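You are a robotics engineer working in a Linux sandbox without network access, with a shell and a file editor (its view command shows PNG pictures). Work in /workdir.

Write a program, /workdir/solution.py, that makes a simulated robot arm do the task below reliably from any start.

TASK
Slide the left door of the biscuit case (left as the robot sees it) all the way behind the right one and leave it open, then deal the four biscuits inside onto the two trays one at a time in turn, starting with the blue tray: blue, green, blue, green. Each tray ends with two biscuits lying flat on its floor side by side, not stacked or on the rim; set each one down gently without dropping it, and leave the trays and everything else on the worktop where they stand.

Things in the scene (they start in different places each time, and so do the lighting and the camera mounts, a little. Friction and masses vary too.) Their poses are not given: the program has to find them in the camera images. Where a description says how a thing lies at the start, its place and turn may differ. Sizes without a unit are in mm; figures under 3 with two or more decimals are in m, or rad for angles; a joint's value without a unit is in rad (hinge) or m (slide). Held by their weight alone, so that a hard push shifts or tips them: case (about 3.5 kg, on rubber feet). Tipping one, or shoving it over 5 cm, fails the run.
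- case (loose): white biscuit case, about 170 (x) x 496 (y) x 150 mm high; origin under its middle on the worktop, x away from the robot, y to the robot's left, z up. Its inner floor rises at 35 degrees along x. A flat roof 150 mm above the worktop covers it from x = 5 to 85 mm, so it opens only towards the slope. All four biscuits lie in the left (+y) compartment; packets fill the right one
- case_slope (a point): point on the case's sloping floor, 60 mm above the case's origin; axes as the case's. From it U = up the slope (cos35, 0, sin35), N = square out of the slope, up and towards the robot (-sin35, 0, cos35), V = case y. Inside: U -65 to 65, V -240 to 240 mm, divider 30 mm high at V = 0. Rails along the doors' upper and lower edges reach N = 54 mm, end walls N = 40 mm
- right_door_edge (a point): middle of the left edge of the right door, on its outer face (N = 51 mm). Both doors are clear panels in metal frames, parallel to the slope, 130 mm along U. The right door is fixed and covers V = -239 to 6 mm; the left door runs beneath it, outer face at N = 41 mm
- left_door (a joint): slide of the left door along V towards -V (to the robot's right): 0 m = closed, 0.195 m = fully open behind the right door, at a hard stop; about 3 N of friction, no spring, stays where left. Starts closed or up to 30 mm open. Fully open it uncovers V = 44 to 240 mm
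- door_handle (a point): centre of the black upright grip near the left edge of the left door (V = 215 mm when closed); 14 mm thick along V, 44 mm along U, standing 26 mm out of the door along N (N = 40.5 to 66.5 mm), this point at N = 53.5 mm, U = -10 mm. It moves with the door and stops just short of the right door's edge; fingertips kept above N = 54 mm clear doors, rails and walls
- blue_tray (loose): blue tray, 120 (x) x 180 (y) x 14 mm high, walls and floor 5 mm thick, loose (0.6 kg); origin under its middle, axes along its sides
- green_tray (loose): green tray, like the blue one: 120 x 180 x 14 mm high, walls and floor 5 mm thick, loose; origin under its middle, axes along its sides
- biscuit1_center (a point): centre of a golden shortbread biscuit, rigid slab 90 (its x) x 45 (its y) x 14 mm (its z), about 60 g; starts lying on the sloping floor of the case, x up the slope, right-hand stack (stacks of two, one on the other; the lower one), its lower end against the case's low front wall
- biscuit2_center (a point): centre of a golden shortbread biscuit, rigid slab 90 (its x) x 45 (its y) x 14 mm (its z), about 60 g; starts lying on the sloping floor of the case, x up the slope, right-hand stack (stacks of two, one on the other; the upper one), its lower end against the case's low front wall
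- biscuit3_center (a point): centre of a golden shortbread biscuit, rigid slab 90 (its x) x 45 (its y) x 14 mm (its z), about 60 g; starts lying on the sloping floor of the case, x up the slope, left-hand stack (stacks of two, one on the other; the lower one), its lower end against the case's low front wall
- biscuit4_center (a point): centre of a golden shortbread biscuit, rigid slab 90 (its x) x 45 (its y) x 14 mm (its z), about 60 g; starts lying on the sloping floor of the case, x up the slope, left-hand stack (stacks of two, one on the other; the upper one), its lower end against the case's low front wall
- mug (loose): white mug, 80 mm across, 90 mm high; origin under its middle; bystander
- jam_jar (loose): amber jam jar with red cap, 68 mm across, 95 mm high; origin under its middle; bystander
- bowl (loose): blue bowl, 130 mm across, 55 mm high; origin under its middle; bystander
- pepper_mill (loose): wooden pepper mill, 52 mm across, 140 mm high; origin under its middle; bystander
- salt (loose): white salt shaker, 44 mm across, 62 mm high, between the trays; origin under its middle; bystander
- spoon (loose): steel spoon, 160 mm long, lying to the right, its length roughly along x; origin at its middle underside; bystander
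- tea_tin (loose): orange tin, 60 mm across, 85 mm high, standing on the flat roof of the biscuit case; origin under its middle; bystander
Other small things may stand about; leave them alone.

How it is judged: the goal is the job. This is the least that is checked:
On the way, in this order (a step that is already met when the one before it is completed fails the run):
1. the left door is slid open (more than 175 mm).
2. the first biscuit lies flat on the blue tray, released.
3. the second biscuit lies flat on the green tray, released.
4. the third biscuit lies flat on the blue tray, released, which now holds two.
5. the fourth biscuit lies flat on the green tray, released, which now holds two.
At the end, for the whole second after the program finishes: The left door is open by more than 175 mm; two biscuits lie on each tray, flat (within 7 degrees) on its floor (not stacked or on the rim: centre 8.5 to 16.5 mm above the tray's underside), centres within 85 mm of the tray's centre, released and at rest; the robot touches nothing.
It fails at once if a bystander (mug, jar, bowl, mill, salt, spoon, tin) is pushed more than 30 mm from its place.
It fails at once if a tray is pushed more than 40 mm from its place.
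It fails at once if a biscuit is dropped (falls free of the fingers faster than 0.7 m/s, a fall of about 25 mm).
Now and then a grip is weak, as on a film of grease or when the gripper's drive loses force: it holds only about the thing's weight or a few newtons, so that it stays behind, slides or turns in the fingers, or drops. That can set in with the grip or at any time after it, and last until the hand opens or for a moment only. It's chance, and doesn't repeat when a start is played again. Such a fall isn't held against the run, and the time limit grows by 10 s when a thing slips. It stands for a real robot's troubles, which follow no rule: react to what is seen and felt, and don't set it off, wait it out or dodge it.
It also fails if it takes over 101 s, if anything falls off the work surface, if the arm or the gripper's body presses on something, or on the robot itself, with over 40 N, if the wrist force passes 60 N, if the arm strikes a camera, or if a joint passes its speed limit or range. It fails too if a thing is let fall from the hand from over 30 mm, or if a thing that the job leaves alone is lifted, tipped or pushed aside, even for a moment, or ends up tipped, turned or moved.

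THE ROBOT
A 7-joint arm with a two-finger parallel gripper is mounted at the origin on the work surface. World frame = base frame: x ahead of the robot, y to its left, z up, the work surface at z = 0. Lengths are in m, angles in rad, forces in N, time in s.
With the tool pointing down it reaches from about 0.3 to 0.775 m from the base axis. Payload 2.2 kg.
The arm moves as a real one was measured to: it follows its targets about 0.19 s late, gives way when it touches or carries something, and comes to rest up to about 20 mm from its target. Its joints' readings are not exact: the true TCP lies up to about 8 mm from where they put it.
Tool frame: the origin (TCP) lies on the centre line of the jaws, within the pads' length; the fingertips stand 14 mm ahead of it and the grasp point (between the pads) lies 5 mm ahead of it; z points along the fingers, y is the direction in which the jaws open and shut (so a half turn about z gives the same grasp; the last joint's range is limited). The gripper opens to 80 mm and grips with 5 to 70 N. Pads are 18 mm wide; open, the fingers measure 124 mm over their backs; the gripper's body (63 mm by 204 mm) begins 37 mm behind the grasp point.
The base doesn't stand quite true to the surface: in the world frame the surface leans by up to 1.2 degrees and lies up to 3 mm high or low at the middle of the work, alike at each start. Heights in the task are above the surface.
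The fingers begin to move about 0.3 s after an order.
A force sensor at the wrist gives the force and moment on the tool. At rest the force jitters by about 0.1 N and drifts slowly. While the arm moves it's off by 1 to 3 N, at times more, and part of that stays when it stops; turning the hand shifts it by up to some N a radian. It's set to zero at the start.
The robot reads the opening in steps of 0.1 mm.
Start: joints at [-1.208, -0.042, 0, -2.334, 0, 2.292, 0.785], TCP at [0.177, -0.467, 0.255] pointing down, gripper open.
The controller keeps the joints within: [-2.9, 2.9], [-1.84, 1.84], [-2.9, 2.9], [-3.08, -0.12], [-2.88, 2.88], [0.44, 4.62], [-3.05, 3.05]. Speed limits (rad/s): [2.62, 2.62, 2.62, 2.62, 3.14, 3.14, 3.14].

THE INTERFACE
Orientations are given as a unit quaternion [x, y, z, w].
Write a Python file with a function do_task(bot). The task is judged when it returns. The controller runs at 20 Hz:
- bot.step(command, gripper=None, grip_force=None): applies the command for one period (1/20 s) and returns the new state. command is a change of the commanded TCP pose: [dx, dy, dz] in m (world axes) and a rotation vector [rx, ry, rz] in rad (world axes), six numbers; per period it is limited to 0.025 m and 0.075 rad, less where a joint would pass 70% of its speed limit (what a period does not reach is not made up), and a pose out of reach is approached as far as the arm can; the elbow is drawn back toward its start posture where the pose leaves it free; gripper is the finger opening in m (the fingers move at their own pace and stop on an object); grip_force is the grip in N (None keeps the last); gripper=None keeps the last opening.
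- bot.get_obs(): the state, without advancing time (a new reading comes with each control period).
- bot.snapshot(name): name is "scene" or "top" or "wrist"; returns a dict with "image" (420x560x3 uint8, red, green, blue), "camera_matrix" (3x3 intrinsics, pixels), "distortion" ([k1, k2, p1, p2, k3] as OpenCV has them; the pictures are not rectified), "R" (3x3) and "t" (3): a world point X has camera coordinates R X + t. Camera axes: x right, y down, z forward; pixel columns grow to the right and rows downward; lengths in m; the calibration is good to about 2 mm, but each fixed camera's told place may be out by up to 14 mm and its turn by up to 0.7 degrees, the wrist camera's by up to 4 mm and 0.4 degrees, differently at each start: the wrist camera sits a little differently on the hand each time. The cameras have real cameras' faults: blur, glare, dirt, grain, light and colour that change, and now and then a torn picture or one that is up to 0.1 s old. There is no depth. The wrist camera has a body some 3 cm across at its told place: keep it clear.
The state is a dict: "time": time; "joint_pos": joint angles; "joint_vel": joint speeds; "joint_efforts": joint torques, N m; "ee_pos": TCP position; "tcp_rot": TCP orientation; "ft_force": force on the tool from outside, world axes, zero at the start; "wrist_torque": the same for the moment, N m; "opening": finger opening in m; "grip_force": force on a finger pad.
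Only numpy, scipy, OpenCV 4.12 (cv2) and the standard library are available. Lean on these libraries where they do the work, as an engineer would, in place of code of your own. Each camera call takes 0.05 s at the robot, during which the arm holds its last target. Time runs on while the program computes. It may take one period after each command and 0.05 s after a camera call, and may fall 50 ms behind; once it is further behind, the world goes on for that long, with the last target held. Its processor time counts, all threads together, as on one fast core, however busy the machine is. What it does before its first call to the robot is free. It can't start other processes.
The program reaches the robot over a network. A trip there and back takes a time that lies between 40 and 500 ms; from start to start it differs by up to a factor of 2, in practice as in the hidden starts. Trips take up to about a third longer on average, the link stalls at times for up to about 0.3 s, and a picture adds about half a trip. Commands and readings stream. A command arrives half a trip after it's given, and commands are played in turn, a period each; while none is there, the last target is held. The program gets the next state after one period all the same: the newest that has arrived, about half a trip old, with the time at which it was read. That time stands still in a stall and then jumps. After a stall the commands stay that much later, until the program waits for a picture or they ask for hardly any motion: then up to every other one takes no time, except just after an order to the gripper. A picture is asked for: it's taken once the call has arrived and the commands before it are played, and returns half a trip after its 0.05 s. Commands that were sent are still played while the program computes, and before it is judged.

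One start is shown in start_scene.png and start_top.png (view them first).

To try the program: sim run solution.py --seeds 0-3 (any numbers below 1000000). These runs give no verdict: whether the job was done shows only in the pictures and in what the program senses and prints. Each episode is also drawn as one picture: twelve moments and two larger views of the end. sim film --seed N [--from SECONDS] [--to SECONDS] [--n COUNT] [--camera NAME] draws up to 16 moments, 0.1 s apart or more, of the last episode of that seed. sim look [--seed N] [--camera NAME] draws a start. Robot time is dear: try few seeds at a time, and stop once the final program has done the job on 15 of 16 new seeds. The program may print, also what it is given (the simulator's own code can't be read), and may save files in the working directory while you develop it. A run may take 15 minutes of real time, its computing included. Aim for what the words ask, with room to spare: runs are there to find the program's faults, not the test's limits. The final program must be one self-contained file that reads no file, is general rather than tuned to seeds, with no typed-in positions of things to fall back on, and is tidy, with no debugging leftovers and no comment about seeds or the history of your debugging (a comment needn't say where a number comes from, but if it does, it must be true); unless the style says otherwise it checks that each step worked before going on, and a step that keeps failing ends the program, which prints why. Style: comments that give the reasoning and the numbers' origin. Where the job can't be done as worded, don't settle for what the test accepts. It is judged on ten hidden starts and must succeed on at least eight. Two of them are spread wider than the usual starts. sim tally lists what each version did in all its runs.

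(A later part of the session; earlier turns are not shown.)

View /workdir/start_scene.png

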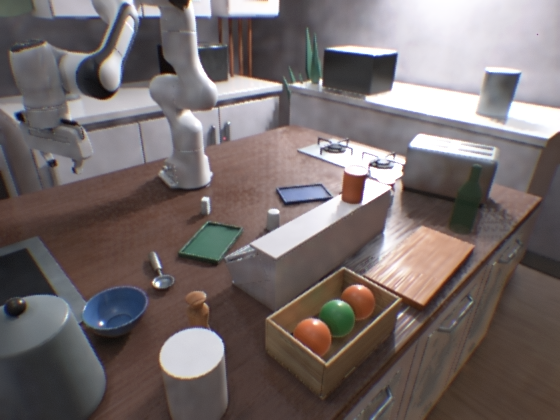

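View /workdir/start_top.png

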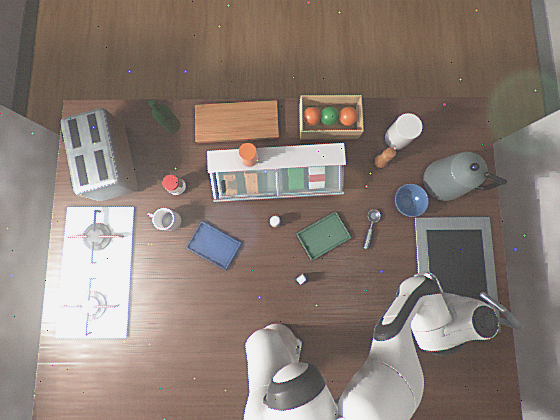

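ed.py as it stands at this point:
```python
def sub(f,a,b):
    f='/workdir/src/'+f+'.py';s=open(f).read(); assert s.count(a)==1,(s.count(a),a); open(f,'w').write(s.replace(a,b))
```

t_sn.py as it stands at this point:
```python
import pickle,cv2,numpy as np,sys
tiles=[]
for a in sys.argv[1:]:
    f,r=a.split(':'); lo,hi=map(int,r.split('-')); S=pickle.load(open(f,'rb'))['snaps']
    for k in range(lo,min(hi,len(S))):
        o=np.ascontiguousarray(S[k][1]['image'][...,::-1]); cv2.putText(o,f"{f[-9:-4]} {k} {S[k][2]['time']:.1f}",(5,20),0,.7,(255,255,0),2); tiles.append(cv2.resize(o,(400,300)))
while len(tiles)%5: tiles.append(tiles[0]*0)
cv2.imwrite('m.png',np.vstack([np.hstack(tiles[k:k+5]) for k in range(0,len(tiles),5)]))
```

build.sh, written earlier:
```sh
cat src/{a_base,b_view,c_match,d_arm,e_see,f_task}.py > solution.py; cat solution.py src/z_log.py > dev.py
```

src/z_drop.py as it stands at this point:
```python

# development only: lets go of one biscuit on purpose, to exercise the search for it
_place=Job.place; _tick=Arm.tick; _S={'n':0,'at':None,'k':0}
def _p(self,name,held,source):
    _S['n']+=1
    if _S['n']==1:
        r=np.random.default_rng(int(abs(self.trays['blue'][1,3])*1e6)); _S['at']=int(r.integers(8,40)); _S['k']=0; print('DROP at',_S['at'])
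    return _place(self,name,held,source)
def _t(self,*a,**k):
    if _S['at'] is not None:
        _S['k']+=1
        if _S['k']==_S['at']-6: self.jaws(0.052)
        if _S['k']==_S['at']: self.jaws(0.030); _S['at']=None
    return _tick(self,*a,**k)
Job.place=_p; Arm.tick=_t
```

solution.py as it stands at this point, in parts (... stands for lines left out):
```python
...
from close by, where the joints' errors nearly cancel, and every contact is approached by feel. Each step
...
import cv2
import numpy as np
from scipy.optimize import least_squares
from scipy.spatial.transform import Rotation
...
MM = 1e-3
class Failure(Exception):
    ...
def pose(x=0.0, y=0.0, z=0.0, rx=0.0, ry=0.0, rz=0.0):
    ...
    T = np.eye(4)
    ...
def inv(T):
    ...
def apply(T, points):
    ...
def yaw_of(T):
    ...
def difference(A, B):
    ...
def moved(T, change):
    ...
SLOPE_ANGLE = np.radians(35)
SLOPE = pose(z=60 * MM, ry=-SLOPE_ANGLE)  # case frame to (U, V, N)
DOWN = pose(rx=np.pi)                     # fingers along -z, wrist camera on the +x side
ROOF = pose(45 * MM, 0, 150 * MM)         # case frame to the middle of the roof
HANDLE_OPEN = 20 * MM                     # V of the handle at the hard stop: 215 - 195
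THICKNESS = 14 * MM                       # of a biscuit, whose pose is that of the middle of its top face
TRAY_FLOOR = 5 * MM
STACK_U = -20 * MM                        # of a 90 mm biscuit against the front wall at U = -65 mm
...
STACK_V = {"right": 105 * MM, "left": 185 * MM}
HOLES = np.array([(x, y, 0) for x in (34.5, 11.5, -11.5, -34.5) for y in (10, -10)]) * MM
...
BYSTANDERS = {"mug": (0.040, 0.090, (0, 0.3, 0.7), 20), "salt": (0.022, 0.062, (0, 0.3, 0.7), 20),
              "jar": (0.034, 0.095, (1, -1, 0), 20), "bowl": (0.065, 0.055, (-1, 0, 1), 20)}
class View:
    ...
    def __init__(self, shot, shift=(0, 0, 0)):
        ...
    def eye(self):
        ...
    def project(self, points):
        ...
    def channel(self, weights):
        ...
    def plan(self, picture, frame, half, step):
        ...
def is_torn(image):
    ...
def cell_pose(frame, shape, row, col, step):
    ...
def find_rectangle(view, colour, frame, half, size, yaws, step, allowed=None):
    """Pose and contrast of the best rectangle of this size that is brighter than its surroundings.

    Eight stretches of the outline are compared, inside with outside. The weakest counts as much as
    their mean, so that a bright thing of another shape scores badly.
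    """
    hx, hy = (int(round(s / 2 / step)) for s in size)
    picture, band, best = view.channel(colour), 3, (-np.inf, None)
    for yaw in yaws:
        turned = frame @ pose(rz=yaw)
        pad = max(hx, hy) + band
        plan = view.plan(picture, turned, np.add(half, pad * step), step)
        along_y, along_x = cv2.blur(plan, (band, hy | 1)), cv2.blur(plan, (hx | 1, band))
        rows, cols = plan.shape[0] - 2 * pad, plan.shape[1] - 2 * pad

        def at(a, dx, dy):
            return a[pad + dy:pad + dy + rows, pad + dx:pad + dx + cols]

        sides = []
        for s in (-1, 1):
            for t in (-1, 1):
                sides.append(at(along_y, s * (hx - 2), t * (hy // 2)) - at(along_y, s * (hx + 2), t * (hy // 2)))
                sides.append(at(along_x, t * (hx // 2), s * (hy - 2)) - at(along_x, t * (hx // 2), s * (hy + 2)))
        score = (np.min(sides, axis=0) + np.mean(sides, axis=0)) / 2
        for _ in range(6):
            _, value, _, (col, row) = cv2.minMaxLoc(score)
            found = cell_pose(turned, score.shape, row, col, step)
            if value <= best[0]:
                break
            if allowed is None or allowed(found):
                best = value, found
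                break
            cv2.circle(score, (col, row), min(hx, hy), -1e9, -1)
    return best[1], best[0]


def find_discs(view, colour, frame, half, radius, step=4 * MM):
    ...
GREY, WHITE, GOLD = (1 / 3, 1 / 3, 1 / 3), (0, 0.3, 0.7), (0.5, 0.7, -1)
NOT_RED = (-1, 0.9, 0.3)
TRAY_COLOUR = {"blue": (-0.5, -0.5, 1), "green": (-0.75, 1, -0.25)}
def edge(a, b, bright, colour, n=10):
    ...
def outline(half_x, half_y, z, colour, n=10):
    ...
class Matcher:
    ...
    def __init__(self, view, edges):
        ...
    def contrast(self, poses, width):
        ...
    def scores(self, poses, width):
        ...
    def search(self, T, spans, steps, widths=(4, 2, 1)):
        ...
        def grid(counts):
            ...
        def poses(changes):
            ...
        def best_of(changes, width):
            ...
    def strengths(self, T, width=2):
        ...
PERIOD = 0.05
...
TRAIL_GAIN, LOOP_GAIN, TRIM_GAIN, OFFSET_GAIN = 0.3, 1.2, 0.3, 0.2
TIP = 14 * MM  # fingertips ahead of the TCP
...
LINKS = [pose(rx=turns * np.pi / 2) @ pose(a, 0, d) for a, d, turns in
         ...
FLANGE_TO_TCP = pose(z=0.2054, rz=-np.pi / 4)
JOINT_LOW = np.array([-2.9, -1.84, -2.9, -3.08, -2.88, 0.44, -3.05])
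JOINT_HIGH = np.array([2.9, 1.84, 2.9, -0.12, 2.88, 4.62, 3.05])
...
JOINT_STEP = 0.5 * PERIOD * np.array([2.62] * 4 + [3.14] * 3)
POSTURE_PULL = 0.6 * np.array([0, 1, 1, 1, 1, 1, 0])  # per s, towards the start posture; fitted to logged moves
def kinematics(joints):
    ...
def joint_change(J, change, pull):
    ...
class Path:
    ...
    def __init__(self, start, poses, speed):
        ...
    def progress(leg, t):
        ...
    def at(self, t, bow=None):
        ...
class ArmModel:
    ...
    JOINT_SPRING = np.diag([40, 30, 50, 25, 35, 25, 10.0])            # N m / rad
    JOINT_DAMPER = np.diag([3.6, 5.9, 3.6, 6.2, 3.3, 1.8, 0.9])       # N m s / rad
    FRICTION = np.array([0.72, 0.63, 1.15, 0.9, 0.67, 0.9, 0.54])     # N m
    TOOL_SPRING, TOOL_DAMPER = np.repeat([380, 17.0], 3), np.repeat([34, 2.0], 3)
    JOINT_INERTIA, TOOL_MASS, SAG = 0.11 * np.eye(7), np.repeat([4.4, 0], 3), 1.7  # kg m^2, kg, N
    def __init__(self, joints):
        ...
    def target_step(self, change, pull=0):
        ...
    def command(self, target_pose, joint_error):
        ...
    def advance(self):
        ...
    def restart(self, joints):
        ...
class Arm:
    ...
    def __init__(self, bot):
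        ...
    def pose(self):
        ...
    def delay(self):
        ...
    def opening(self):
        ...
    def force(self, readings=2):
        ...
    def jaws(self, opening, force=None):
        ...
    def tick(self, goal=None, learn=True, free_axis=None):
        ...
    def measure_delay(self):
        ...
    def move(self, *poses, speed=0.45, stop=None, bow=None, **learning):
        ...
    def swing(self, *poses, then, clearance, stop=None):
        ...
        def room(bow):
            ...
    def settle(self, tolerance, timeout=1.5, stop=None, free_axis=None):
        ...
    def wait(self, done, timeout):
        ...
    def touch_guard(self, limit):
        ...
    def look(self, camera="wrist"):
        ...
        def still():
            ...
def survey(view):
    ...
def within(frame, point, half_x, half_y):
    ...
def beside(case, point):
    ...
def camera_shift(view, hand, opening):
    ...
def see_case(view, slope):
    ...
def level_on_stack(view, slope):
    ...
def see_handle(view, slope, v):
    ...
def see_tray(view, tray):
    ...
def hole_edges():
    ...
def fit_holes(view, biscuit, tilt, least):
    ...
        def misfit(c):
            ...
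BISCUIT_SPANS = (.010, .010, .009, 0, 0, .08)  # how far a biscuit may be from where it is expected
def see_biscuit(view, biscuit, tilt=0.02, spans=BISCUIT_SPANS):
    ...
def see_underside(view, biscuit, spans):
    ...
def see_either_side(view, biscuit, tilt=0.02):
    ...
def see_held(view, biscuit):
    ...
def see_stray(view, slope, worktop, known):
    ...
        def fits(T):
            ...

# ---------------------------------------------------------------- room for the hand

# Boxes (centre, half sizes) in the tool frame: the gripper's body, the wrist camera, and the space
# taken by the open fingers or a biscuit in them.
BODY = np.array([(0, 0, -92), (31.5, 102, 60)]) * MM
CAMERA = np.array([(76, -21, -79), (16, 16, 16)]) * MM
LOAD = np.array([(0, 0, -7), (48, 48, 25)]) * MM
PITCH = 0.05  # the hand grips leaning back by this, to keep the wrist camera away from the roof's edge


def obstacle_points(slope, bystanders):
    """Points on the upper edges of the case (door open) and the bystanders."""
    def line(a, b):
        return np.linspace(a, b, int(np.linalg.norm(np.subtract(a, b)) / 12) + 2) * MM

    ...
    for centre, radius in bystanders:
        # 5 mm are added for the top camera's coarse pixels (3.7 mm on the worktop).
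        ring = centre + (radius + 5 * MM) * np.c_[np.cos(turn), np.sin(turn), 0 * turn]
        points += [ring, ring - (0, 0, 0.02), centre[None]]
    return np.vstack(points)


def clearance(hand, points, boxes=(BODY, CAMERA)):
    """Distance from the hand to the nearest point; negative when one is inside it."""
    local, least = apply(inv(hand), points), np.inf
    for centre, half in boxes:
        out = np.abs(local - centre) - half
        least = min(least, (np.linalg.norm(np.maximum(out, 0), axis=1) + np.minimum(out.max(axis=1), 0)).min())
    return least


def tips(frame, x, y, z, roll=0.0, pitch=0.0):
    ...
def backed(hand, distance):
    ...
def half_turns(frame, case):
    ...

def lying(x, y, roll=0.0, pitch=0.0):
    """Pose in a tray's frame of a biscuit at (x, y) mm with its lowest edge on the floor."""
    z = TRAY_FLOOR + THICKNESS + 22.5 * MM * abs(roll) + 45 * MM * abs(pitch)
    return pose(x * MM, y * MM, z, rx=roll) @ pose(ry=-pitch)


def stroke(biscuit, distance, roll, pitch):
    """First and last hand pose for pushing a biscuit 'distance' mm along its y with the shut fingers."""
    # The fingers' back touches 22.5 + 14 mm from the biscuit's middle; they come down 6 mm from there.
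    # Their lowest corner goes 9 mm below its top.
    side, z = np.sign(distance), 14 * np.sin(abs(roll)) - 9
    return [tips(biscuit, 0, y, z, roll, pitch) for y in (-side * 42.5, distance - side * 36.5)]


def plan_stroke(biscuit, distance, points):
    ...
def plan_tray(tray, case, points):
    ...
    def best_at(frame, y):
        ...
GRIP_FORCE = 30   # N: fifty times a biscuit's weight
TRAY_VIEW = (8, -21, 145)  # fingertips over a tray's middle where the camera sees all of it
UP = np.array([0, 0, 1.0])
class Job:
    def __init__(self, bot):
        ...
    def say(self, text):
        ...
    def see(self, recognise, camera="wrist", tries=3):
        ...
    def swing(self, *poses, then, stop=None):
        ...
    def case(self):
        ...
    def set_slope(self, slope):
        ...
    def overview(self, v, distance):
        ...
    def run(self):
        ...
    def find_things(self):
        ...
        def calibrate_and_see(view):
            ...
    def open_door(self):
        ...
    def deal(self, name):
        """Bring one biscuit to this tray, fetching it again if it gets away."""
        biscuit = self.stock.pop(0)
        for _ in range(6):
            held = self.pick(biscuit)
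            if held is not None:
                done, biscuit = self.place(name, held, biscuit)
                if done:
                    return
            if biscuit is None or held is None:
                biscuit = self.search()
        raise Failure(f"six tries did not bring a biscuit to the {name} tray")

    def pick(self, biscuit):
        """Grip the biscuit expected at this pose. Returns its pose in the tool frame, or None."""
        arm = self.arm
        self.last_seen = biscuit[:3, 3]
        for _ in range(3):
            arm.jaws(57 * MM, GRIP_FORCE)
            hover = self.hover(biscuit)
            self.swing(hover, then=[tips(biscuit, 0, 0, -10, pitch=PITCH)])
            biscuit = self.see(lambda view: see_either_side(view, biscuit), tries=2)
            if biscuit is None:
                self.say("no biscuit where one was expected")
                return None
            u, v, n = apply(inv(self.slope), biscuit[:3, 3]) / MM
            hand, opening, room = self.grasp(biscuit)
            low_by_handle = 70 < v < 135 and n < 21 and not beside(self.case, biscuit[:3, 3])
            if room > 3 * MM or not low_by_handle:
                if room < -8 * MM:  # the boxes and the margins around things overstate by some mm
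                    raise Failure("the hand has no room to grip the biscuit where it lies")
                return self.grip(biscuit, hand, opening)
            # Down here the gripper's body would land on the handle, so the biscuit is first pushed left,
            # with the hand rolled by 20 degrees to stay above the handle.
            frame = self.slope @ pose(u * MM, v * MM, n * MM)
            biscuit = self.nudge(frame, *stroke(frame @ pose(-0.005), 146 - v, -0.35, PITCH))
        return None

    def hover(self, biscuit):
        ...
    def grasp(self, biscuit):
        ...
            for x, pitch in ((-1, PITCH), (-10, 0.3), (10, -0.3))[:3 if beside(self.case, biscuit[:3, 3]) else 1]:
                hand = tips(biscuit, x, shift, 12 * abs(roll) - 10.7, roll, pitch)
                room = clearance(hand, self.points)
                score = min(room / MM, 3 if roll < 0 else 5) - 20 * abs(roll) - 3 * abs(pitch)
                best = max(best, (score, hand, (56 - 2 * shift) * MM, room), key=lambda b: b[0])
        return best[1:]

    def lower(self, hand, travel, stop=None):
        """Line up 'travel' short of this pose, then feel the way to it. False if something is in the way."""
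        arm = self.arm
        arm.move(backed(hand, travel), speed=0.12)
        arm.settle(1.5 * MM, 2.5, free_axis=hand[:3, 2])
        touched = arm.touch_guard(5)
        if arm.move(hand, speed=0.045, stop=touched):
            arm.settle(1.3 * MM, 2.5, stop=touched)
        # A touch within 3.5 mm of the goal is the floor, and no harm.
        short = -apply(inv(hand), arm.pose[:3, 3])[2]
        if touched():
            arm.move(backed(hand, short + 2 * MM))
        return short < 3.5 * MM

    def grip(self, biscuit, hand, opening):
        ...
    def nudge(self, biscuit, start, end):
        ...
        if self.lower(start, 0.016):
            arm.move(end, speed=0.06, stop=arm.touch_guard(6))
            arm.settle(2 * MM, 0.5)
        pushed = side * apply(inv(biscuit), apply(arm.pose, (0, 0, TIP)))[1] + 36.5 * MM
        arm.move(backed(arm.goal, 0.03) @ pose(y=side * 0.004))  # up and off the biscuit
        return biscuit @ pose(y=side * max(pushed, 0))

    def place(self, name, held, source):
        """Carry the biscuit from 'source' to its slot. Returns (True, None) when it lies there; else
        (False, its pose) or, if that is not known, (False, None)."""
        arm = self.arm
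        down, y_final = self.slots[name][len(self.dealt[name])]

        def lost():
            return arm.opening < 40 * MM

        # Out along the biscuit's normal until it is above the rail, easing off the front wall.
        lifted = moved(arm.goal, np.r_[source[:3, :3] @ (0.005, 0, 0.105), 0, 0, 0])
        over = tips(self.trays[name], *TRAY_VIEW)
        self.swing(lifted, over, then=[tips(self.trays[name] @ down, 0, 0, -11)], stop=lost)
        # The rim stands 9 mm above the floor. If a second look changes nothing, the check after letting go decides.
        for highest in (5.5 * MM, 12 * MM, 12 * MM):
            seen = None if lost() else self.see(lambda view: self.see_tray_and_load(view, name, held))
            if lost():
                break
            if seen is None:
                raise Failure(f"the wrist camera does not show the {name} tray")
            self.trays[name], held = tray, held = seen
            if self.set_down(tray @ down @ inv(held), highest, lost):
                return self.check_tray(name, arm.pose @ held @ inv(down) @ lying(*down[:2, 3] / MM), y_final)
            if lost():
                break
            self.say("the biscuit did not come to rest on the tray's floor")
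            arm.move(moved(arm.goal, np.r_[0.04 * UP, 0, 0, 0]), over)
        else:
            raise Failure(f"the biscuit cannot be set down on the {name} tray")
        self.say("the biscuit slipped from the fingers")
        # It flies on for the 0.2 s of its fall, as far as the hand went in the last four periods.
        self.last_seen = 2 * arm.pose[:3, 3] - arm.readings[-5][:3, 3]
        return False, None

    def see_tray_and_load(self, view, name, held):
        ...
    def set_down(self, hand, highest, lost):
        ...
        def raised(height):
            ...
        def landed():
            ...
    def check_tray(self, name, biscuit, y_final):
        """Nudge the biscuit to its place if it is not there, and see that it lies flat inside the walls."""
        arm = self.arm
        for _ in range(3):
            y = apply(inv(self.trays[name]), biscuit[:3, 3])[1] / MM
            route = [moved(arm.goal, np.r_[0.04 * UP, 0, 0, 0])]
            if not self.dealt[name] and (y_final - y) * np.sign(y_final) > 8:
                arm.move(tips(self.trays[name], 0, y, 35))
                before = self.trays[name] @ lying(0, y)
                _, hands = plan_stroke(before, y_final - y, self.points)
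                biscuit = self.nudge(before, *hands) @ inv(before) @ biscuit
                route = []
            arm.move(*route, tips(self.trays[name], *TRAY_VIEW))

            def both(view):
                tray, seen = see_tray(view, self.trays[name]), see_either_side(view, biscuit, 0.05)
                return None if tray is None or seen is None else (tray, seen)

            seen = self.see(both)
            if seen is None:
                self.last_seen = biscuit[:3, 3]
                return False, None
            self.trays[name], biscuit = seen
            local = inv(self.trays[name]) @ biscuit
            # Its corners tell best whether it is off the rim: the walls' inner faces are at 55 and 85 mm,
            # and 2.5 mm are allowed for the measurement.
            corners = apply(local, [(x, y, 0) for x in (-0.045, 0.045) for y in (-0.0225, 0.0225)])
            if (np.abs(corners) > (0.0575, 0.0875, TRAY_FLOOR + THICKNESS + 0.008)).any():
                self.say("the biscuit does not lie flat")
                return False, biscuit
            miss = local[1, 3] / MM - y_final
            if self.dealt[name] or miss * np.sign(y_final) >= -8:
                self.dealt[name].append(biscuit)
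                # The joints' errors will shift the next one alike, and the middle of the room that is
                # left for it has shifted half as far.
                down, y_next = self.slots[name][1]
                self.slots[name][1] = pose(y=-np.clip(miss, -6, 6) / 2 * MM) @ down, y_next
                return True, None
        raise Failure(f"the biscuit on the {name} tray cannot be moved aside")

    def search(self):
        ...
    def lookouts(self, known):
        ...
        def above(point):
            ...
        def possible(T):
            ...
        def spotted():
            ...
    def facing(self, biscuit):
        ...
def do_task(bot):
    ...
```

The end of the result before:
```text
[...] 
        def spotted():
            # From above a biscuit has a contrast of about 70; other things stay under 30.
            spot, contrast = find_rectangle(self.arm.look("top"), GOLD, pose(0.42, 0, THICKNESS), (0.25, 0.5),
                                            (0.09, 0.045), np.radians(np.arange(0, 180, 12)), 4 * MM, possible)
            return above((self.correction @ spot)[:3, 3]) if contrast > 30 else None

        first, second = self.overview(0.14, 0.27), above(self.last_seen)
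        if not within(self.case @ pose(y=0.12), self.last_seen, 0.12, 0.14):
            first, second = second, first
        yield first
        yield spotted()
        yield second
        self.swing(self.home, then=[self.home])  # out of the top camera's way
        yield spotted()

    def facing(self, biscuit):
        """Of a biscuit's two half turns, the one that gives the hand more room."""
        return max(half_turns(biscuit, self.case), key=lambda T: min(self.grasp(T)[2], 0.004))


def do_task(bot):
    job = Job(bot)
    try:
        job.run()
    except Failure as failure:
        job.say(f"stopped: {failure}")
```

```bash
cd /workdir && cat > e12.py <<'E'
from ed import sub
sub('f_task','def lower(self, hand, travel, stop=None):','def lower(self, hand, travel):')
sub('f_task','''            self.trays[name], held = tray, held = seen
''','''            tray, held = seen
            self.trays[name] = tray
''')
sub('f_task','''        for _ in range(6):
            held = self.pick(biscuit)
            if held is not None:
                done, biscuit = self.place(name, held, biscuit)
                if done:
                    return
            if biscuit is None or held is None:
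                biscuit = self.search()
        raise Failure(f"six tries did not bring a biscuit to the {name} tray")
''','''        down, y_final = self.slots[name][len(self.dealt[name])]
        for _ in range(6):
            held = self.pick(biscuit)
            done, biscuit = (False, None) if held is None else self.place(name, held, biscuit, down, y_final)
            if not done and biscuit is None:
                biscuit = self.search()
                # One that slipped just above its place, and lies square there, need not be lifted again.
                miss = inv(self.trays[name] @ down) @ biscuit
                if np.linalg.norm(miss[:3, 3]) < 12 * MM and abs(miss[1, 0]) < 0.1:
                    over = tips(self.trays[name], *TRAY_VIEW)
                    self.swing(over, then=[over])
                    done, seen = self.check_tray(name, biscuit, y_final)
                    biscuit = biscuit if seen is None else seen
            if done:
                return
        raise Failure(f"six tries did not bring a biscuit to the {name} tray")
''')
sub('f_task','''    def place(self, name, held, source):
        """Carry the biscuit from 'source' to its slot. Returns (True, None) when it lies there; else
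        (False, its pose) or, if that is not known, (False, None)."""
        arm = self.arm
        down, y_final = self.slots[name][len(self.dealt[name])]
''','''    def place(self, name, held, source, down, y_final):
        """Carry the biscuit from 'source' to its slot. Returns (True, None) when it lies there; else
        (False, its pose) or, if that is not known, (False, None)."""
        arm = self.arm
''')
sub('f_task','''        """Nudge the biscuit to its place if it is not there, and see that it lies flat inside the walls."""''','''        """Nudge the biscuit to its place if it is not there, and see that it lies flat inside the walls.
        Returns as 'place' does."""''')
E
python3 e12.py; bash build.sh; sed -i "s/def _p(self,name,held,source):/def _p(self,name,held,source,*a):/; s/_place(self,name,held,source)/_place(self,name,held,source,*a)/; s/if _S\['n'\]==1:/if _S['n']==3:/; s/integers(8,40)/integers(48,80)/" src/z_drop.py; cat dev.py src/z_drop.py > drop.py; sim run drop.py --seeds 200,206,207,208
```

```text
seed 200: ran (102.17 s, 3.74 s of it while the program computed)
  peaks (forces smoothed over 0.04 s; joint_speed as a share of its limit): {'wrist_N': 14.51, 'joint_speed': 0.6}
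  printed:
     10.8 s  the door is open: handle at V = 21 mm
     23.6 s  biscuit 1 lies on the blue tray at (-0, 30) mm, its top 19 mm up
     37.5 s  biscuit 2 lies on the green tray at (2, 38) mm, its top 19 mm up
    DROP at 49
     46.9 s  the biscuit slipped from the fingers
     53.0 s  a finger landed on something
     60.4 s  a finger landed on something
     75.9 s  a finger landed on something
     91.6 s  a finger landed on something
     98.0 s  a finger landed on something
    100.6 s  stopped: six tries did not bring a biscuit to the blue tray
    saved d/r_18283102718.pkl delay [5, 4, 6, 5, 5, 4, 5, 5, 4, 5, 5]
seed 206: ran (89.78 s, 2.92 s of it while the program computed)
  peaks (forces smoothed over 0.04 s; joint_speed as a share of its limit): {'wrist_N': 10.65, 'joint_speed': 0.55}
  printed:
     10.6 s  the door is open: handle at V = 20 mm
     24.3 s  biscuit 1 lies on the blue tray at (-7, -29) mm, its top 18 mm up
     43.6 s  biscuit 2 lies on the green tray at (-1, -37) mm, its top 19 mm up
    DROP at 50
     52.8 s  the biscuit slipped from the fingers
     60.5 s  a finger landed on something
     66.8 s  a finger landed on something
     73.0 s  a finger landed on something
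     79.3 s  a finger landed on something
     85.6 s  a finger landed on something
     88.1 s  stopped: six tries did not bring a biscuit to the blue tray
    saved d/r_18274008764.pkl delay [5, 4, 6, 5, 6, 6, 5, 7]
seed 207: ran (78.93 s, 2.51 s of it while the program computed)
  peaks (forces smoothed over 0.04 s; joint_speed as a share of its limit): {'wrist_N': 14.41, 'joint_speed': 0.52}
  printed:
     10.0 s  the door is open: handle at V = 20 mm
     19.6 s  the biscuit did not come to rest on the tray's floor
     27.0 s  biscuit 1 lies on the blue tray at (-1, 34) mm, its top 19 mm up
     41.2 s  biscuit 2 lies on the green tray at (3, 36) mm, its top 19 mm up
    DROP at 78
     52.6 s  the biscuit slipped from the fingers
     58.0 s  biscuit 3 lies on the blue tray at (2, -36) mm, its top 19 mm up
     77.3 s  biscuit 4 lies on the green tray at (4, -37) mm, its top 19 mm up
    saved d/r_18268453027.pkl delay [5, 4, 5, 5, 8, 5, 5, 8, 5, 6]
seed 208: ran (71.41 s, 2.16 s of it while the program computed)
  peaks (forces smoothed over 0.04 s; joint_speed as a share of its limit): {'wrist_N': 11.33, 'joint_speed': 0.51}
  printed:
     10.1 s  the door is open: handle at V = 22 mm
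     22.2 s  biscuit 1 lies on the blue tray at (2, 38) mm, its top 21 mm up
     35.7 s  biscuit 2 lies on the green tray at (3, 35) mm, its top 19 mm up
    DROP at 66
     45.4 s  the biscuit slipped from the fingers
     50.1 s  biscuit 3 lies on the blue tray at (6, -41) mm, its top 19 mm up
     69.8 s  biscuit 4 lies on the green tray at (5, -37) mm, its top 19 mm up
    saved d/r_18265010057.pkl delay [5, 5, 5, 5, 8, 5, 5]
seed 200 drawn, picture: /workdir/pics/film_38_200.png
seed 206 drawn, picture: /workdir/pics/film_38_206.png
seed 207 drawn, picture: /workdir/pics/film_38_207.png
seed 208 drawn, picture: /workdir/pics/film_38_208.png
4 run
```

```bash
cd /workdir && python3 t_sn.py d/r_18283102718.pkl:10-20 d/r_18274008764.pkl:10-20 d/r_18268453027.pkl:3-8
```

View /workdir/m.png

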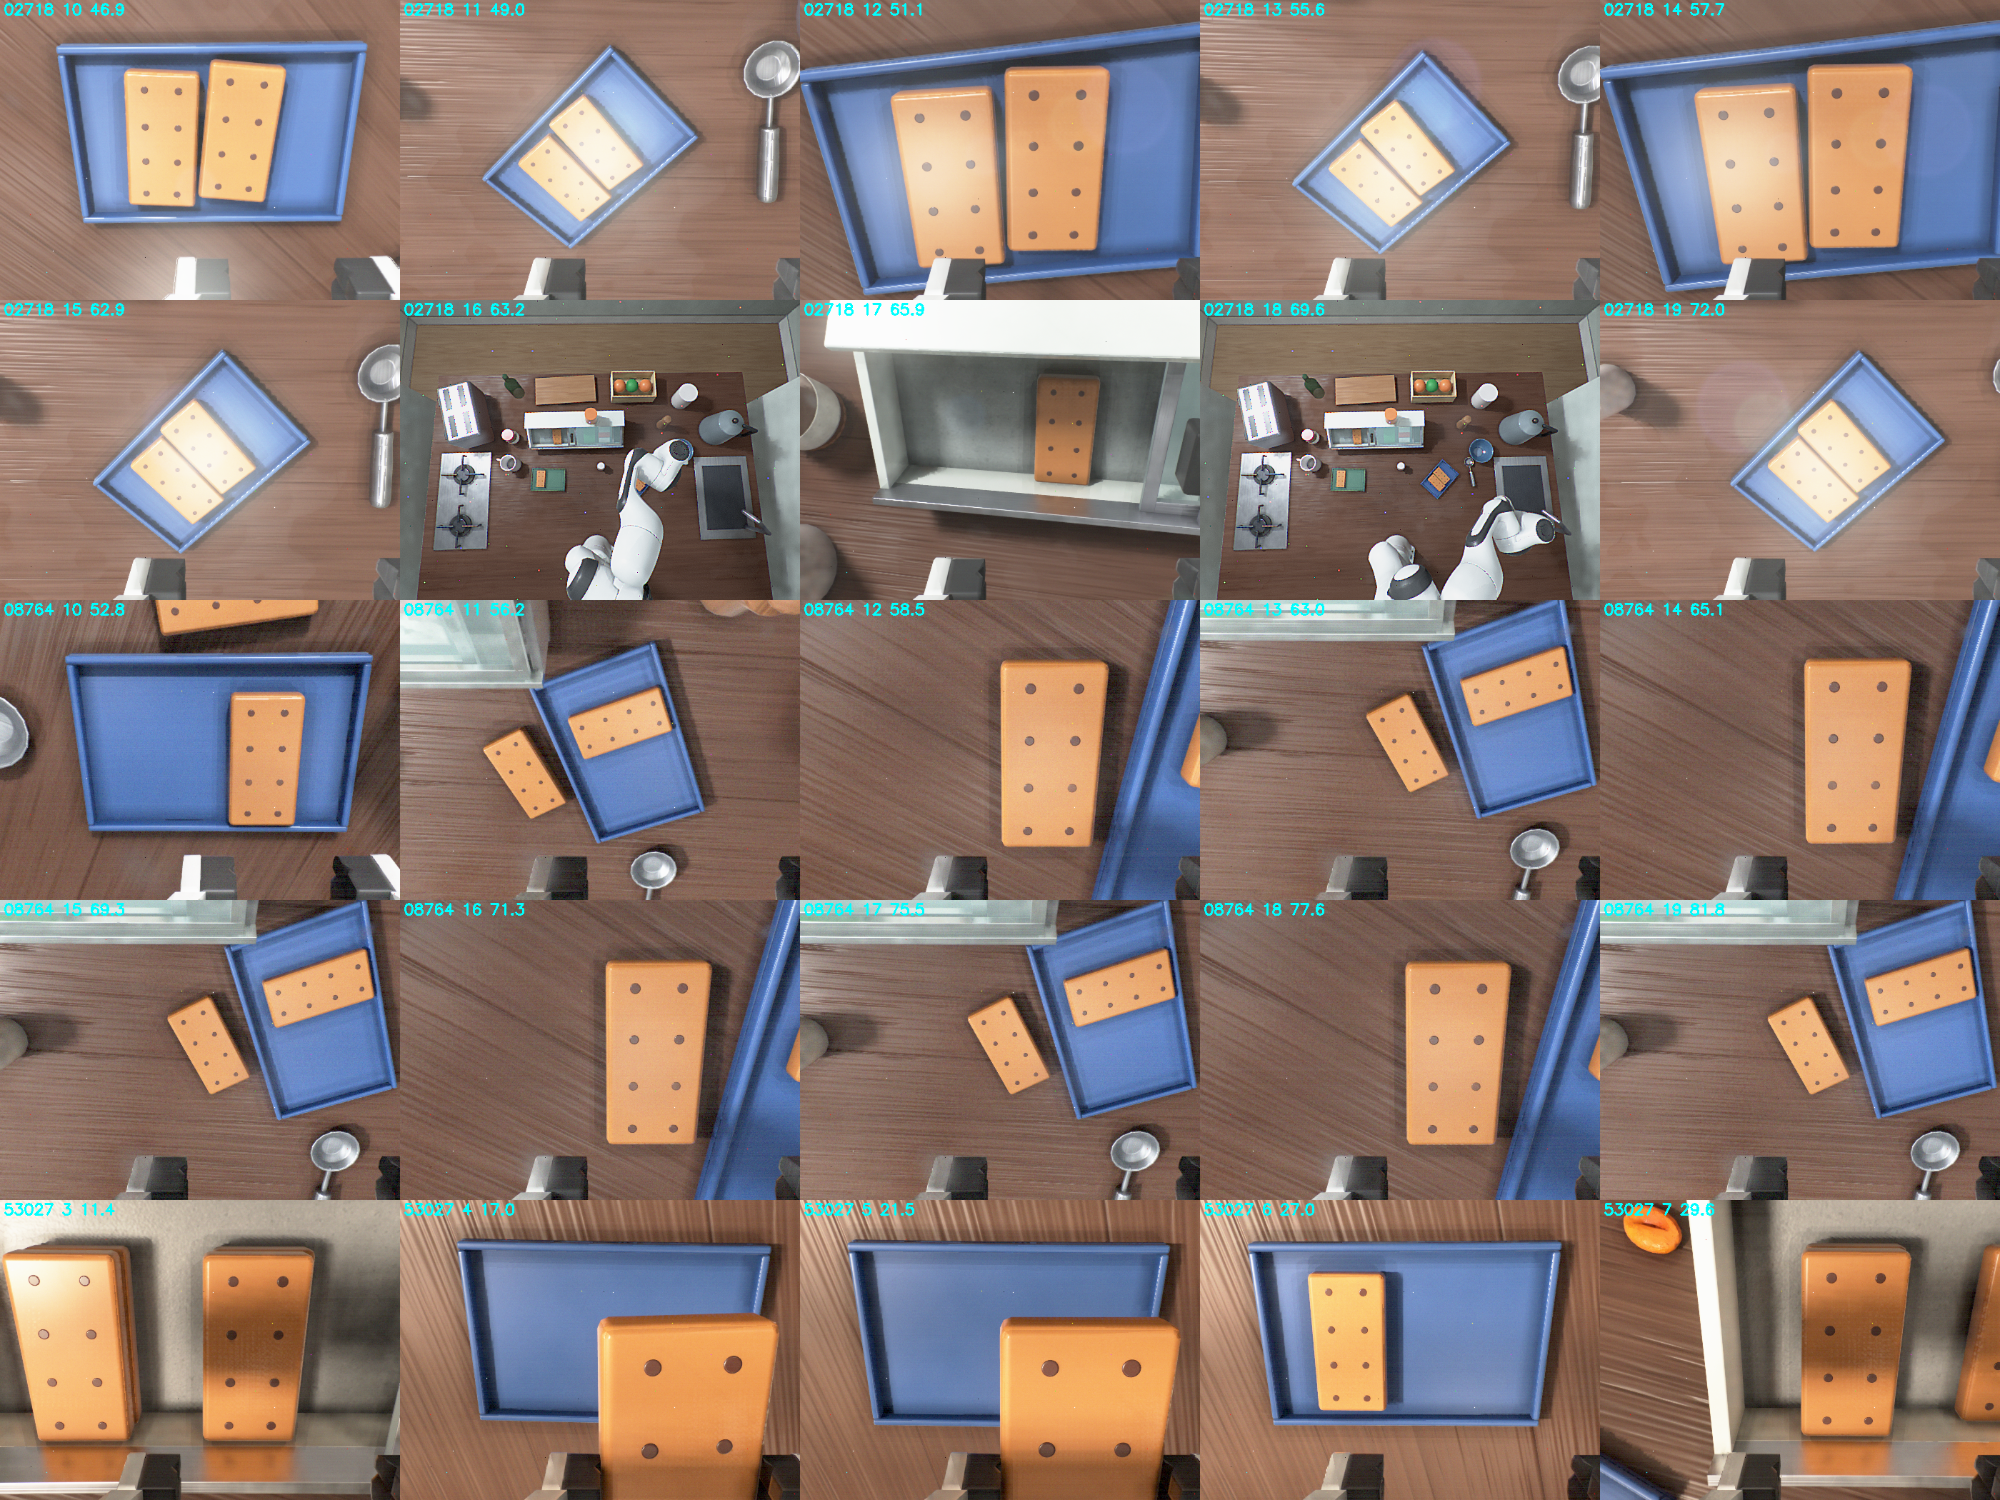

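```bash
cd /workdir && cat > t_207.py <<'E'
import pickle,numpy as np
exec(open('solution.py').read())
np.set_printoptions(precision=1,suppress=True,linewidth=200)
D=pickle.load(open('d/r_18268453027.pkl','rb')); L=D['log']; S=D['snaps']
for l in L:
    o=l[1]
    if 17.8<o['time']<19.9 or 23.2<o['time']<24.8: print(round(o['time'],2),l[0][:3,3]*1000,np.array(o['ee_pos'])*1000,np.array(o['ft_force']),round(o['grip_force']),l[5])
case,trays,_=survey(View(S[0][1]))
for k in (4,5,6):
    v=View(S[k][1],S[k][3]); o=S[k][2]; H=np.eye(4); H[:3,:3]=Rotation.from_quat(o['tcp_rot']).as_matrix(); H[:3,3]=o['ee_pos']
    T=H@DOWN@pose(-.008,.021,-.159)
    if k<6:
        b=see_held(v,H@inv(tips(np.eye(4),-1,0,-10.7,-.05,PITCH))); print('held',difference(inv(H)@b@DOWN,np.eye(4))*1000)
        corners = [(x, y, z) for x in (-0.01, 0.048) for y in (-0.026, 0.026) for z in (0, -THICKNESS)]
        v.hidden = cv2.fillConvexPoly(np.zeros(v.hidden.shape, np.uint8), cv2.convexHull(np.int32(v.project(apply(b, corners)))), 1) > 0
    print('tray',difference(see_tray(v,T),np.eye(4))*1000)
E
python3 t_207.py
```

```text
17.81 [339.6 292.8  72.5] [361.6 291.1 122.1] [-2.6  1.8 -2.8] 21 None
17.85 [339.6 292.8  64.6] [354.5 291.1 115.2] [-3.9  2.6 -1.1] 18 None
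17.92 [339.6 292.8  57. ] [345.9 290.7 105.8] [-5.5  2.1 -1.7] 17 None
17.96 [339.6 292.8  50.7] [342.6 290.2 100.6] [-4.8  3.3 -1.5] 17 None
18.02 [339.6 292.8  46.5] [340.5 289.3  93.8] [-4.3  1.6 -0.3] 17 None
18.06 [339.6 292.8  45.3] [340.2 288.6  89. ] [-3.4  2.2  0.1] 17 None
18.11 [339.6 292.8  45.3] [340.3 287.8  83.1] [-3.1  1.9  0.3] 17 None
18.16 [339.6 292.8  45.3] [340.5 286.9  76.7] [-3.7  1.5 -0.7] 17 None
18.2 [339.6 292.8  45.3] [340.6 286.5  71.1] [-4.3  2.1  0.3] 17 None
18.26 [339.6 292.8  45.3] [340.6 286.6  63.2] [-3.6  1.8 -0.6] 17 None
18.32 [339.6 292.8  45.3] [340.4 287.9  56.2] [-3.2  1.5 -1.7] 17 None
18.37 [339.6 292.8  45.3] [340.3 289.7  51.4] [-3.6  2.1 -2.2] 17 None
18.41 [339.6 292.8  45.3] [340.3 291.3  48.6] [-3.4  2.3 -2.7] 17 None
18.47 [339.6 292.8  45.2] [340.5 293.4  46.2] [-3.5  2.7 -1.2] 17 None
18.51 [339.6 292.8  45.1] [340.7 294.3  45.4] [-3.7  2.7 -1.4] 17 None
18.56 [339.6 292.8  44.9] [340.9 294.9  44.9] [-3.5  2.4 -1.2] 17 None
18.62 [339.6 292.8  44.6] [341.1 294.9  44.8] [-3.6  2.3 -0.9] 17 None
18.66 [339.6 292.8  44.2] [341.3 294.8  44.9] [-3.6  2.4 -0.8] 17 None
18.72 [339.6 292.8  43.7] [341.6 294.8  45. ] [-3.3  2.3 -0.9] 17 None
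18.77 [339.6 292.8  43.2] [341.8 294.9  45. ] [-3.5  2.4 -0.7] 17 None
18.81 [339.6 292.8  42.6] [341.9 295.1  44.9] [-3.6  2.2 -0.9] 17 None
18.87 [339.6 292.8  42. ] [341.9 295.4  44.6] [-3.5  2.1 -0.8] 17 None
18.89 [339.6 292.8  41.3] [342.  295.5  44.5] [-3.5  2.1 -0.9] 17 None
18.95 [339.6 292.8  40.5] [341.9 295.6  44. ] [-3.4  2.2 -0.9] 17 None
19.0 [339.6 292.8  39.7] [341.7 295.3  43.5] [-3.6  2.5 -0.7] 17 None
19.05 [339.6 292.8  38.9] [341.4 294.8  43. ] [-3.1  2.1 -0.7] 17 None
19.12 [339.6 292.8  38. ] [340.6 293.9  42.1] [-3.5  2.2 -0.8] 17 None
19.17 [339.6 292.8  37.1] [339.9 293.2  41.4] [-3.2  1.9 -1.3] 17 None
19.21 [339.6 292.8  36.1] [339.2 292.7  40.9] [-3.5  1.8 -1.1] 17 None
19.26 [339.6 292.8  35.1] [338.5 292.3  40.2] [-3.5  2.2 -0.6] 17 None
19.31 [339.6 292.8  34.1] [337.9 292.   39.7] [-3.4  2.1 -1. ] 17 None
19.36 [339.6 292.8  33. ] [337.6 291.8  39.1] [-3.4  2.1 -1.1] 17 None
19.41 [339.6 292.8  32. ] [337.6 291.7  38.5] [-3.7  2.1 -0.8] 17 None
19.46 [339.6 292.8  30.9] [337.6 291.5  37.9] [-3.3  2.  -0.6] 17 None
19.51 [339.6 292.8  29.8] [337.6 291.3  37.1] [-3.6  2.3 -0.4] 17 None
19.55 [339.6 292.8  28.7] [337.7 291.2  36.6] [-3.2  2.   0.6] 17 None
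19.61 [339.6 292.8  27.6] [337.9 291.1  36. ] [-2.9  1.8  0.8] 17 None
19.66 [339.6 292.8  29.3] [338.  291.1  35.5] [-3.3  1.6  1.3] 17 None
19.71 [339.6 292.8  33.9] [338.2 291.2  35. ] [-3.7  1.7  1.8] 17 None
19.76 [339.6 292.8  40.3] [338.4 291.4  34.5] [-3.6  1.2  2.1] 17 None
19.79 [339.6 292.8  47.6] [338.6 291.6  34. ] [-3.8  1.3  2.3] 17 None
19.87 [339.6 292.8  55. ] [339.1 292.3  33. ] [-4.2  1.4  2.5] 17 None
23.21 [341.2 292.8  45.5] [341.9 294.4  48.4] [-3.2  1.8 -0.3] 17 None
23.27 [341.2 292.8  45.1] [342.  294.5  48.3] [-3.2  2.  -0.5] 17 None
23.31 [341.2 292.8  44.5] [342.  294.6  48.2] [-3.1  1.9 -0.6] 17 None
23.36 [341.2 292.8  44. ] [342.1 294.6  48. ] [-3.1  1.7 -0.5] 17 None
23.42 [341.2 292.8  43.3] [342.3 294.7  47.7] [-2.9  1.9 -0.5] 17 None
23.47 [341.2 292.8  42.6] [342.4 294.8  47.4] [-3.3  2.  -0.4] 17 None
23.51 [341.2 292.8  41.9] [342.4 294.8  47.1] [-2.7  2.2 -0.4] 17 None
23.57 [341.2 292.8  41.1] [342.4 294.8  46.6] [-3.2  2.3 -0.3] 17 None
23.62 [341.2 292.8  40.2] [342.3 294.7  46.1] [-2.9  2.  -0.6] 17 None
23.66 [341.2 292.8  39.3] [342.2 294.5  45.6] [-2.7  1.6 -0.4] 17 None
23.7 [341.2 292.8  38.4] [342.  294.4  45. ] [-3.2  1.5 -0.6] 17 None
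23.77 [341.2 292.8  37.4] [341.6 294.   44.1] [-2.6  2.2 -0.5] 17 None
23.81 [341.2 292.8  36.4] [341.3 293.8  43.5] [-2.9  1.9 -0.4] 17 None
23.86 [341.2 292.8  35.4] [341.1 293.6  42.8] [-2.8  2.4 -0.5] 17 None
23.92 [341.2 292.8  34.4] [340.9 293.4  41.9] [-2.8  1.8 -0.5] 17 None
23.97 [341.2 292.8  33.3] [340.8 293.3  41.1] [-2.9  1.9 -0.4] 17 None
24.02 [341.2 292.8  32.2] [340.6 293.2  40.3] [-2.8  2.  -0. ] 17 None
24.06 [341.2 292.8  31.1] [340.5 293.   39.6] [-2.8  1.9 -0.5] 17 None
24.1 [341.2 292.8  30. ] [340.3 292.8  38.8] [-2.7  1.9 -0.4] 17 None
24.17 [341.2 292.8  28.9] [340.1 292.4  37.6] [-2.7  2.4 -0.7] 17 None
24.22 [341.2 292.8  27.8] [339.9 292.1  36.6] [-2.9  2.  -0.7] 17 None
24.26 [341.2 292.8  26.7] [339.8 291.8  35.7] [-2.8  1.9 -0.5] 17 None
24.32 [341.2 292.8  25.7] [339.6 291.3  34.5] [-3.2  2.1 -0.6] 17 None
24.37 [341.2 292.8  24.6] [339.4 291.1  33.5] [-3.4  2.1 -0.5] 17 None
24.41 [341.2 292.8  23.5] [339.4 291.   32.6] [-3.1  1.7 -0.2] 17 None
24.47 [341.2 292.8  22.5] [339.5 291.   31.4] [-3.1  1.9  0.6] 17 None
24.5 [341.2 292.8  21.5] [339.6 291.2  30.7] [-3.5  1.5  1.6] 17 None
24.54 [341.2 292.8  20.5] [339.8 291.4  30.1] [-3.5  1.5  1.4] 17 None
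24.61 [341.2 292.8  22. ] [340.1 291.8  29.3] [-3.7  1.5  1.7] 17 0.055
24.67 [341.2 292.8  25.1] [340.2 292.1  28.7] [-3.5  1.8  1.5] 17 None
24.71 [341.2 292.8  27.7] [340.3 292.3  28.1] [-3.3  1.9  1.8] 17 None
24.75 [341.2 292.8  28.1] [340.3 292.5  27.5] [-3.7  1.4  1.6] 17 None
held [  0.7   1.    5.1 105.8 -41.3   3.2]
tray [ 377.2  285.4    6.8   26.5  -30.5 1328.9]
held [  0.3   0.3   6.    3.6 -36.3   4.3]
tray [ 376.8  285.4    7.    10.2  -35.7 1330.4]
tray [ 376.9  285.6    7.4    2.7  -36.3 1331.4]
```

```bash
cd /workdir && cat > e13.py <<'E'
from ed import sub
sub('f_task','''LOAD = np.array([(0, 0, -7), (48, 48, 25)]) * MM
''','''LOAD = np.array([(0, 0, -7), (48, 48, 25)]) * MM
FINGERS = np.array([[(0, y, -16), (9, 7, 30)] for y in (35, -35)]) * MM  # 56 mm apart
''')
sub('f_task','''def clearance(''','''def rim_points(frame, half_x, half_y, z):
    """Points on a rectangle (mm) in this frame."""
    corners = np.array([(half_x, half_y, z), (-half_x, half_y, z), (-half_x, -half_y, z), (half_x, -half_y, z)])
    return apply(frame, np.linspace(corners, np.roll(corners, 1, axis=0), 30).reshape(-1, 3) * MM)


def clearance(''')
sub('f_task','''        for _ in range(6):
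            held = self.pick(biscuit)
''','''        for attempt in range(6):
            held = self.pick(biscuit, attempt)
''')
sub('f_task','''                # One that slipped just above its place, and lies square there, need not be lifted again.
                miss = inv(self.trays[name] @ down) @ biscuit
                if np.linalg.norm(miss[:3, 3]) < 12 * MM and abs(miss[1, 0]) < 0.1:
''','''                # One that fell on its tray need not be lifted again, unless it is in the next one's way.
                miss = inv(self.trays[name] @ down) @ biscuit
                in_place = np.linalg.norm(miss[:3, 3]) < 12 * MM and abs(miss[1, 0]) < 0.1
                if in_place or (self.dealt[name] and lies_flat(self.trays[name], biscuit)):
''')
sub('f_task','''            local = inv(self.trays[name]) @ biscuit
            # Its corners tell best whether it is off the rim: the walls' inner faces are at 55 and 85 mm,
            # and 2.5 mm are allowed for the measurement.
            corners = apply(local, [(x, y, 0) for x in (-0.045, 0.045) for y in (-0.0225, 0.0225)])
            if (np.abs(corners) > (0.0575, 0.0875, TRAY_FLOOR + THICKNESS + 0.008)).any():
                self.say("the biscuit does not lie flat")
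                return False, biscuit
            miss = local[1, 3] / MM - y_final
''','''            if not lies_flat(self.trays[name], biscuit):
                self.say("the biscuit does not lie flat")
                return False, biscuit
            miss = apply(inv(self.trays[name]), biscuit[:3, 3])[1] / MM - y_final
''')
sub('f_task','''def stroke(''','''def lies_flat(tray, biscuit):
    """Whether all of a biscuit's corners are inside the walls and lower than on the rim (9 mm up)."""
    corners = apply(inv(tray) @ biscuit, [(x, y, 0) for x in (-0.045, 0.045) for y in (-0.0225, 0.0225)])
    # The walls' inner faces are at 55 and 85 mm, and 2.5 mm are allowed for the measurement.
    return (np.abs(corners) < (0.0575, 0.0875, TRAY_FLOOR + THICKNESS + 0.007)).all()


def stroke(''')
sub('f_task','''    def pick(self, biscuit):''','''    def pick(self, biscuit, attempt):''')
sub('f_task','''            u, v, n = apply(inv(self.slope), biscuit[:3, 3]) / MM
            hand, opening, room = self.grasp(biscuit)
''','''            self.last_seen = biscuit[:3, 3]
            # Each try that has failed asks for 4 mm more room.
            if beside(self.case, biscuit[:3, 3]) and self.drag_clear(biscuit, (attempt - 1) * 4 * MM):
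                return None
            u, v, n = apply(inv(self.slope), biscuit[:3, 3]) / MM
            hand, opening, room = self.grasp(biscuit)
''')
sub('f_task','''    def lower(self''','''    def drag_clear(self, biscuit, margin):
        """If a tray's wall or another biscuit leaves a finger less room than 'margin' beside a fallen
        biscuit, slide it away under the fingertips. Returns whether that was tried."""
        arm = self.arm
        low = np.vstack([rim_points(T, x, x + 30, 14) for T in self.trays.values() for x in (55, 60)]
                        + [rim_points(T, 45, 22.5, 0) for T in self.dealt["blue"] + self.dealt["green"]])
        slab = [np.array([(0, 0, -7), (45, 22.5, 7)]) * MM]
        if clearance(tips(biscuit, 0, 0, -11), low, FINGERS) > margin:
            return False
        options = []
        for turn in np.arange(12) * np.pi / 6:
            for distance in (0.015, 0.025, 0.04):
                shift = np.r_[distance * np.cos(turn), distance * np.sin(turn), 0, 0, 0, 0]
                way = moved(biscuit, np.outer((0.25, 0.5, 1), shift))
                # It must not be pressed any further into what it touches already.
                if min(clearance(T, low, slab) for T in way) >= min(clearance(biscuit, low, slab), 0):
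                    hand = tips(way[-1], 0, 0, -11)
                    room = min(clearance(hand, low, FINGERS), clearance(hand, self.points), margin + 6 * MM)
                    options.append((room - 0.05 * distance, shift))
        top = tips(biscuit, 0, 0, 0)
        if not options or clearance(top, self.points) < 0:
            return False
        self.say("no room for the fingers: sliding the biscuit clear")
        arm.jaws(0)
        arm.move(backed(top, 0.012), speed=0.12)
        arm.wait(lambda: arm.opening < 10 * MM, 1.5)
        arm.settle(2 * MM)
        pressed = arm.touch_guard(3)  # five times its weight, so that the pads' friction can take it along
        if arm.move(backed(top, -0.02), speed=0.022, stop=pressed, free_axis=top[:3, 2]):
            arm.wait(pressed, 0.5)
        shift = max(options, key=lambda option: option[0])[1]
        arm.move(moved(arm.goal, 1.2 * shift), speed=0.05, stop=arm.touch_guard(10), learn=False)
        arm.wait(lambda: False, 0.3)  # the arm lags
        arm.move(backed(arm.goal, 0.05), learn=False)
        return True

    def lower(self''')
E
python3 e13.py; bash build.sh; sed -i 's/integers(48,80)/integers(44,54)/' src/z_drop.py; cat dev.py src/z_drop.py > drop.py; sim run drop.py --seeds 200,206,209,210
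```

```text
seed 200: ran (83.18 s, 2.62 s of it while the program computed)
  peaks (forces smoothed over 0.04 s; joint_speed as a share of its limit): {'wrist_N': 11.56, 'joint_speed': 0.67}
  printed:
     10.9 s  the door is open: handle at V = 20 mm
     23.5 s  biscuit 1 lies on the blue tray at (-1, 30) mm, its top 19 mm up
     37.7 s  biscuit 2 lies on the green tray at (2, 38) mm, its top 19 mm up
    DROP at 51
     47.3 s  the biscuit slipped from the fingers
     51.8 s  no room for the fingers: sliding the biscuit clear
     60.6 s  biscuit 3 lies on the blue tray at (-2, -45) mm, its top 19 mm up
     81.6 s  biscuit 4 lies on the green tray at (5, -35) mm, its top 19 mm up
    saved d/r_18477836561.pkl delay [5, 3, 7, 5, 5, 7, 5]
seed 206: ran (99.65 s, 3.18 s of it while the program computed)
  peaks (forces smoothed over 0.04 s; joint_speed as a share of its limit): {'wrist_N': 18.51, 'joint_speed': 0.55}
  printed:
     10.6 s  the door is open: handle at V = 20 mm
     24.3 s  biscuit 1 lies on the blue tray at (-7, -30) mm, its top 19 mm up
     43.5 s  biscuit 2 lies on the green tray at (-1, -37) mm, its top 19 mm up
    DROP at 46
     52.5 s  the biscuit slipped from the fingers
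     62.2 s  the biscuit slipped from the fingers
     70.0 s  a finger landed on something
     78.0 s  a finger landed on something
     86.6 s  a finger landed on something
     94.6 s  a finger landed on something
     98.0 s  stopped: six tries did not bring a biscuit to the blue tray
    saved d/r_18497216338.pkl delay [5, 4, 6, 5, 6, 6, 5, 7, 7, 6, 5, 5, 5, 6, 5, 5, 4, 5]
seed 209: ran (87.66 s, 2.77 s of it while the program computed)
  peaks (forces smoothed over 0.04 s; joint_speed as a share of its limit): {'wrist_N': 12.4, 'joint_speed': 0.54}
  printed:
     10.7 s  the door is open: handle at V = 21 mm
     20.6 s  the biscuit did not come to rest on the tray's floor
     28.3 s  biscuit 1 lies on the blue tray at (3, 37) mm, its top 19 mm up
     46.2 s  biscuit 2 lies on the green tray at (2, 33) mm, its top 19 mm up
    DROP at 46
     55.0 s  the biscuit slipped from the fingers
     60.1 s  biscuit 3 lies on the blue tray at (-1, -22) mm, its top 19 mm up
     71.9 s  the biscuit slipped from the fingers
     86.1 s  biscuit 4 lies on the green tray at (3, -36) mm, its top 19 mm up
    saved d/r_18491426968.pkl delay [5, 6, 6, 4, 3, 3, 4]
seed 210: ran (76.52 s, 2.17 s of it while the program computed)
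  peaks (forces smoothed over 0.04 s; joint_speed as a share of its limit): {'wrist_N': 10.6, 'joint_speed': 0.58}
  printed:
     10.5 s  the door is open: handle at V = 19 mm
     27.8 s  biscuit 1 lies on the blue tray at (5, 32) mm, its top 19 mm up
     41.1 s  biscuit 2 lies on the green tray at (2, 40) mm, its top 20 mm up
    DROP at 48
     49.8 s  the biscuit slipped from the fingers
     54.2 s  biscuit 3 lies on the blue tray at (4, -26) mm, its top 19 mm up
     75.0 s  biscuit 4 lies on the green tray at (4, -33) mm, its top 19 mm up
    saved d/r_18473975708.pkl delay [5, 8, 5, 5, 5, 6, 8]
seed 200 drawn, picture: /workdir/pics/film_42_200.png
seed 206 drawn, picture: /workdir/pics/film_42_206.png
seed 209 drawn, picture: /workdir/pics/film_42_209.png
seed 210 drawn, picture: /workdir/pics/film_42_210.png
4 run
```

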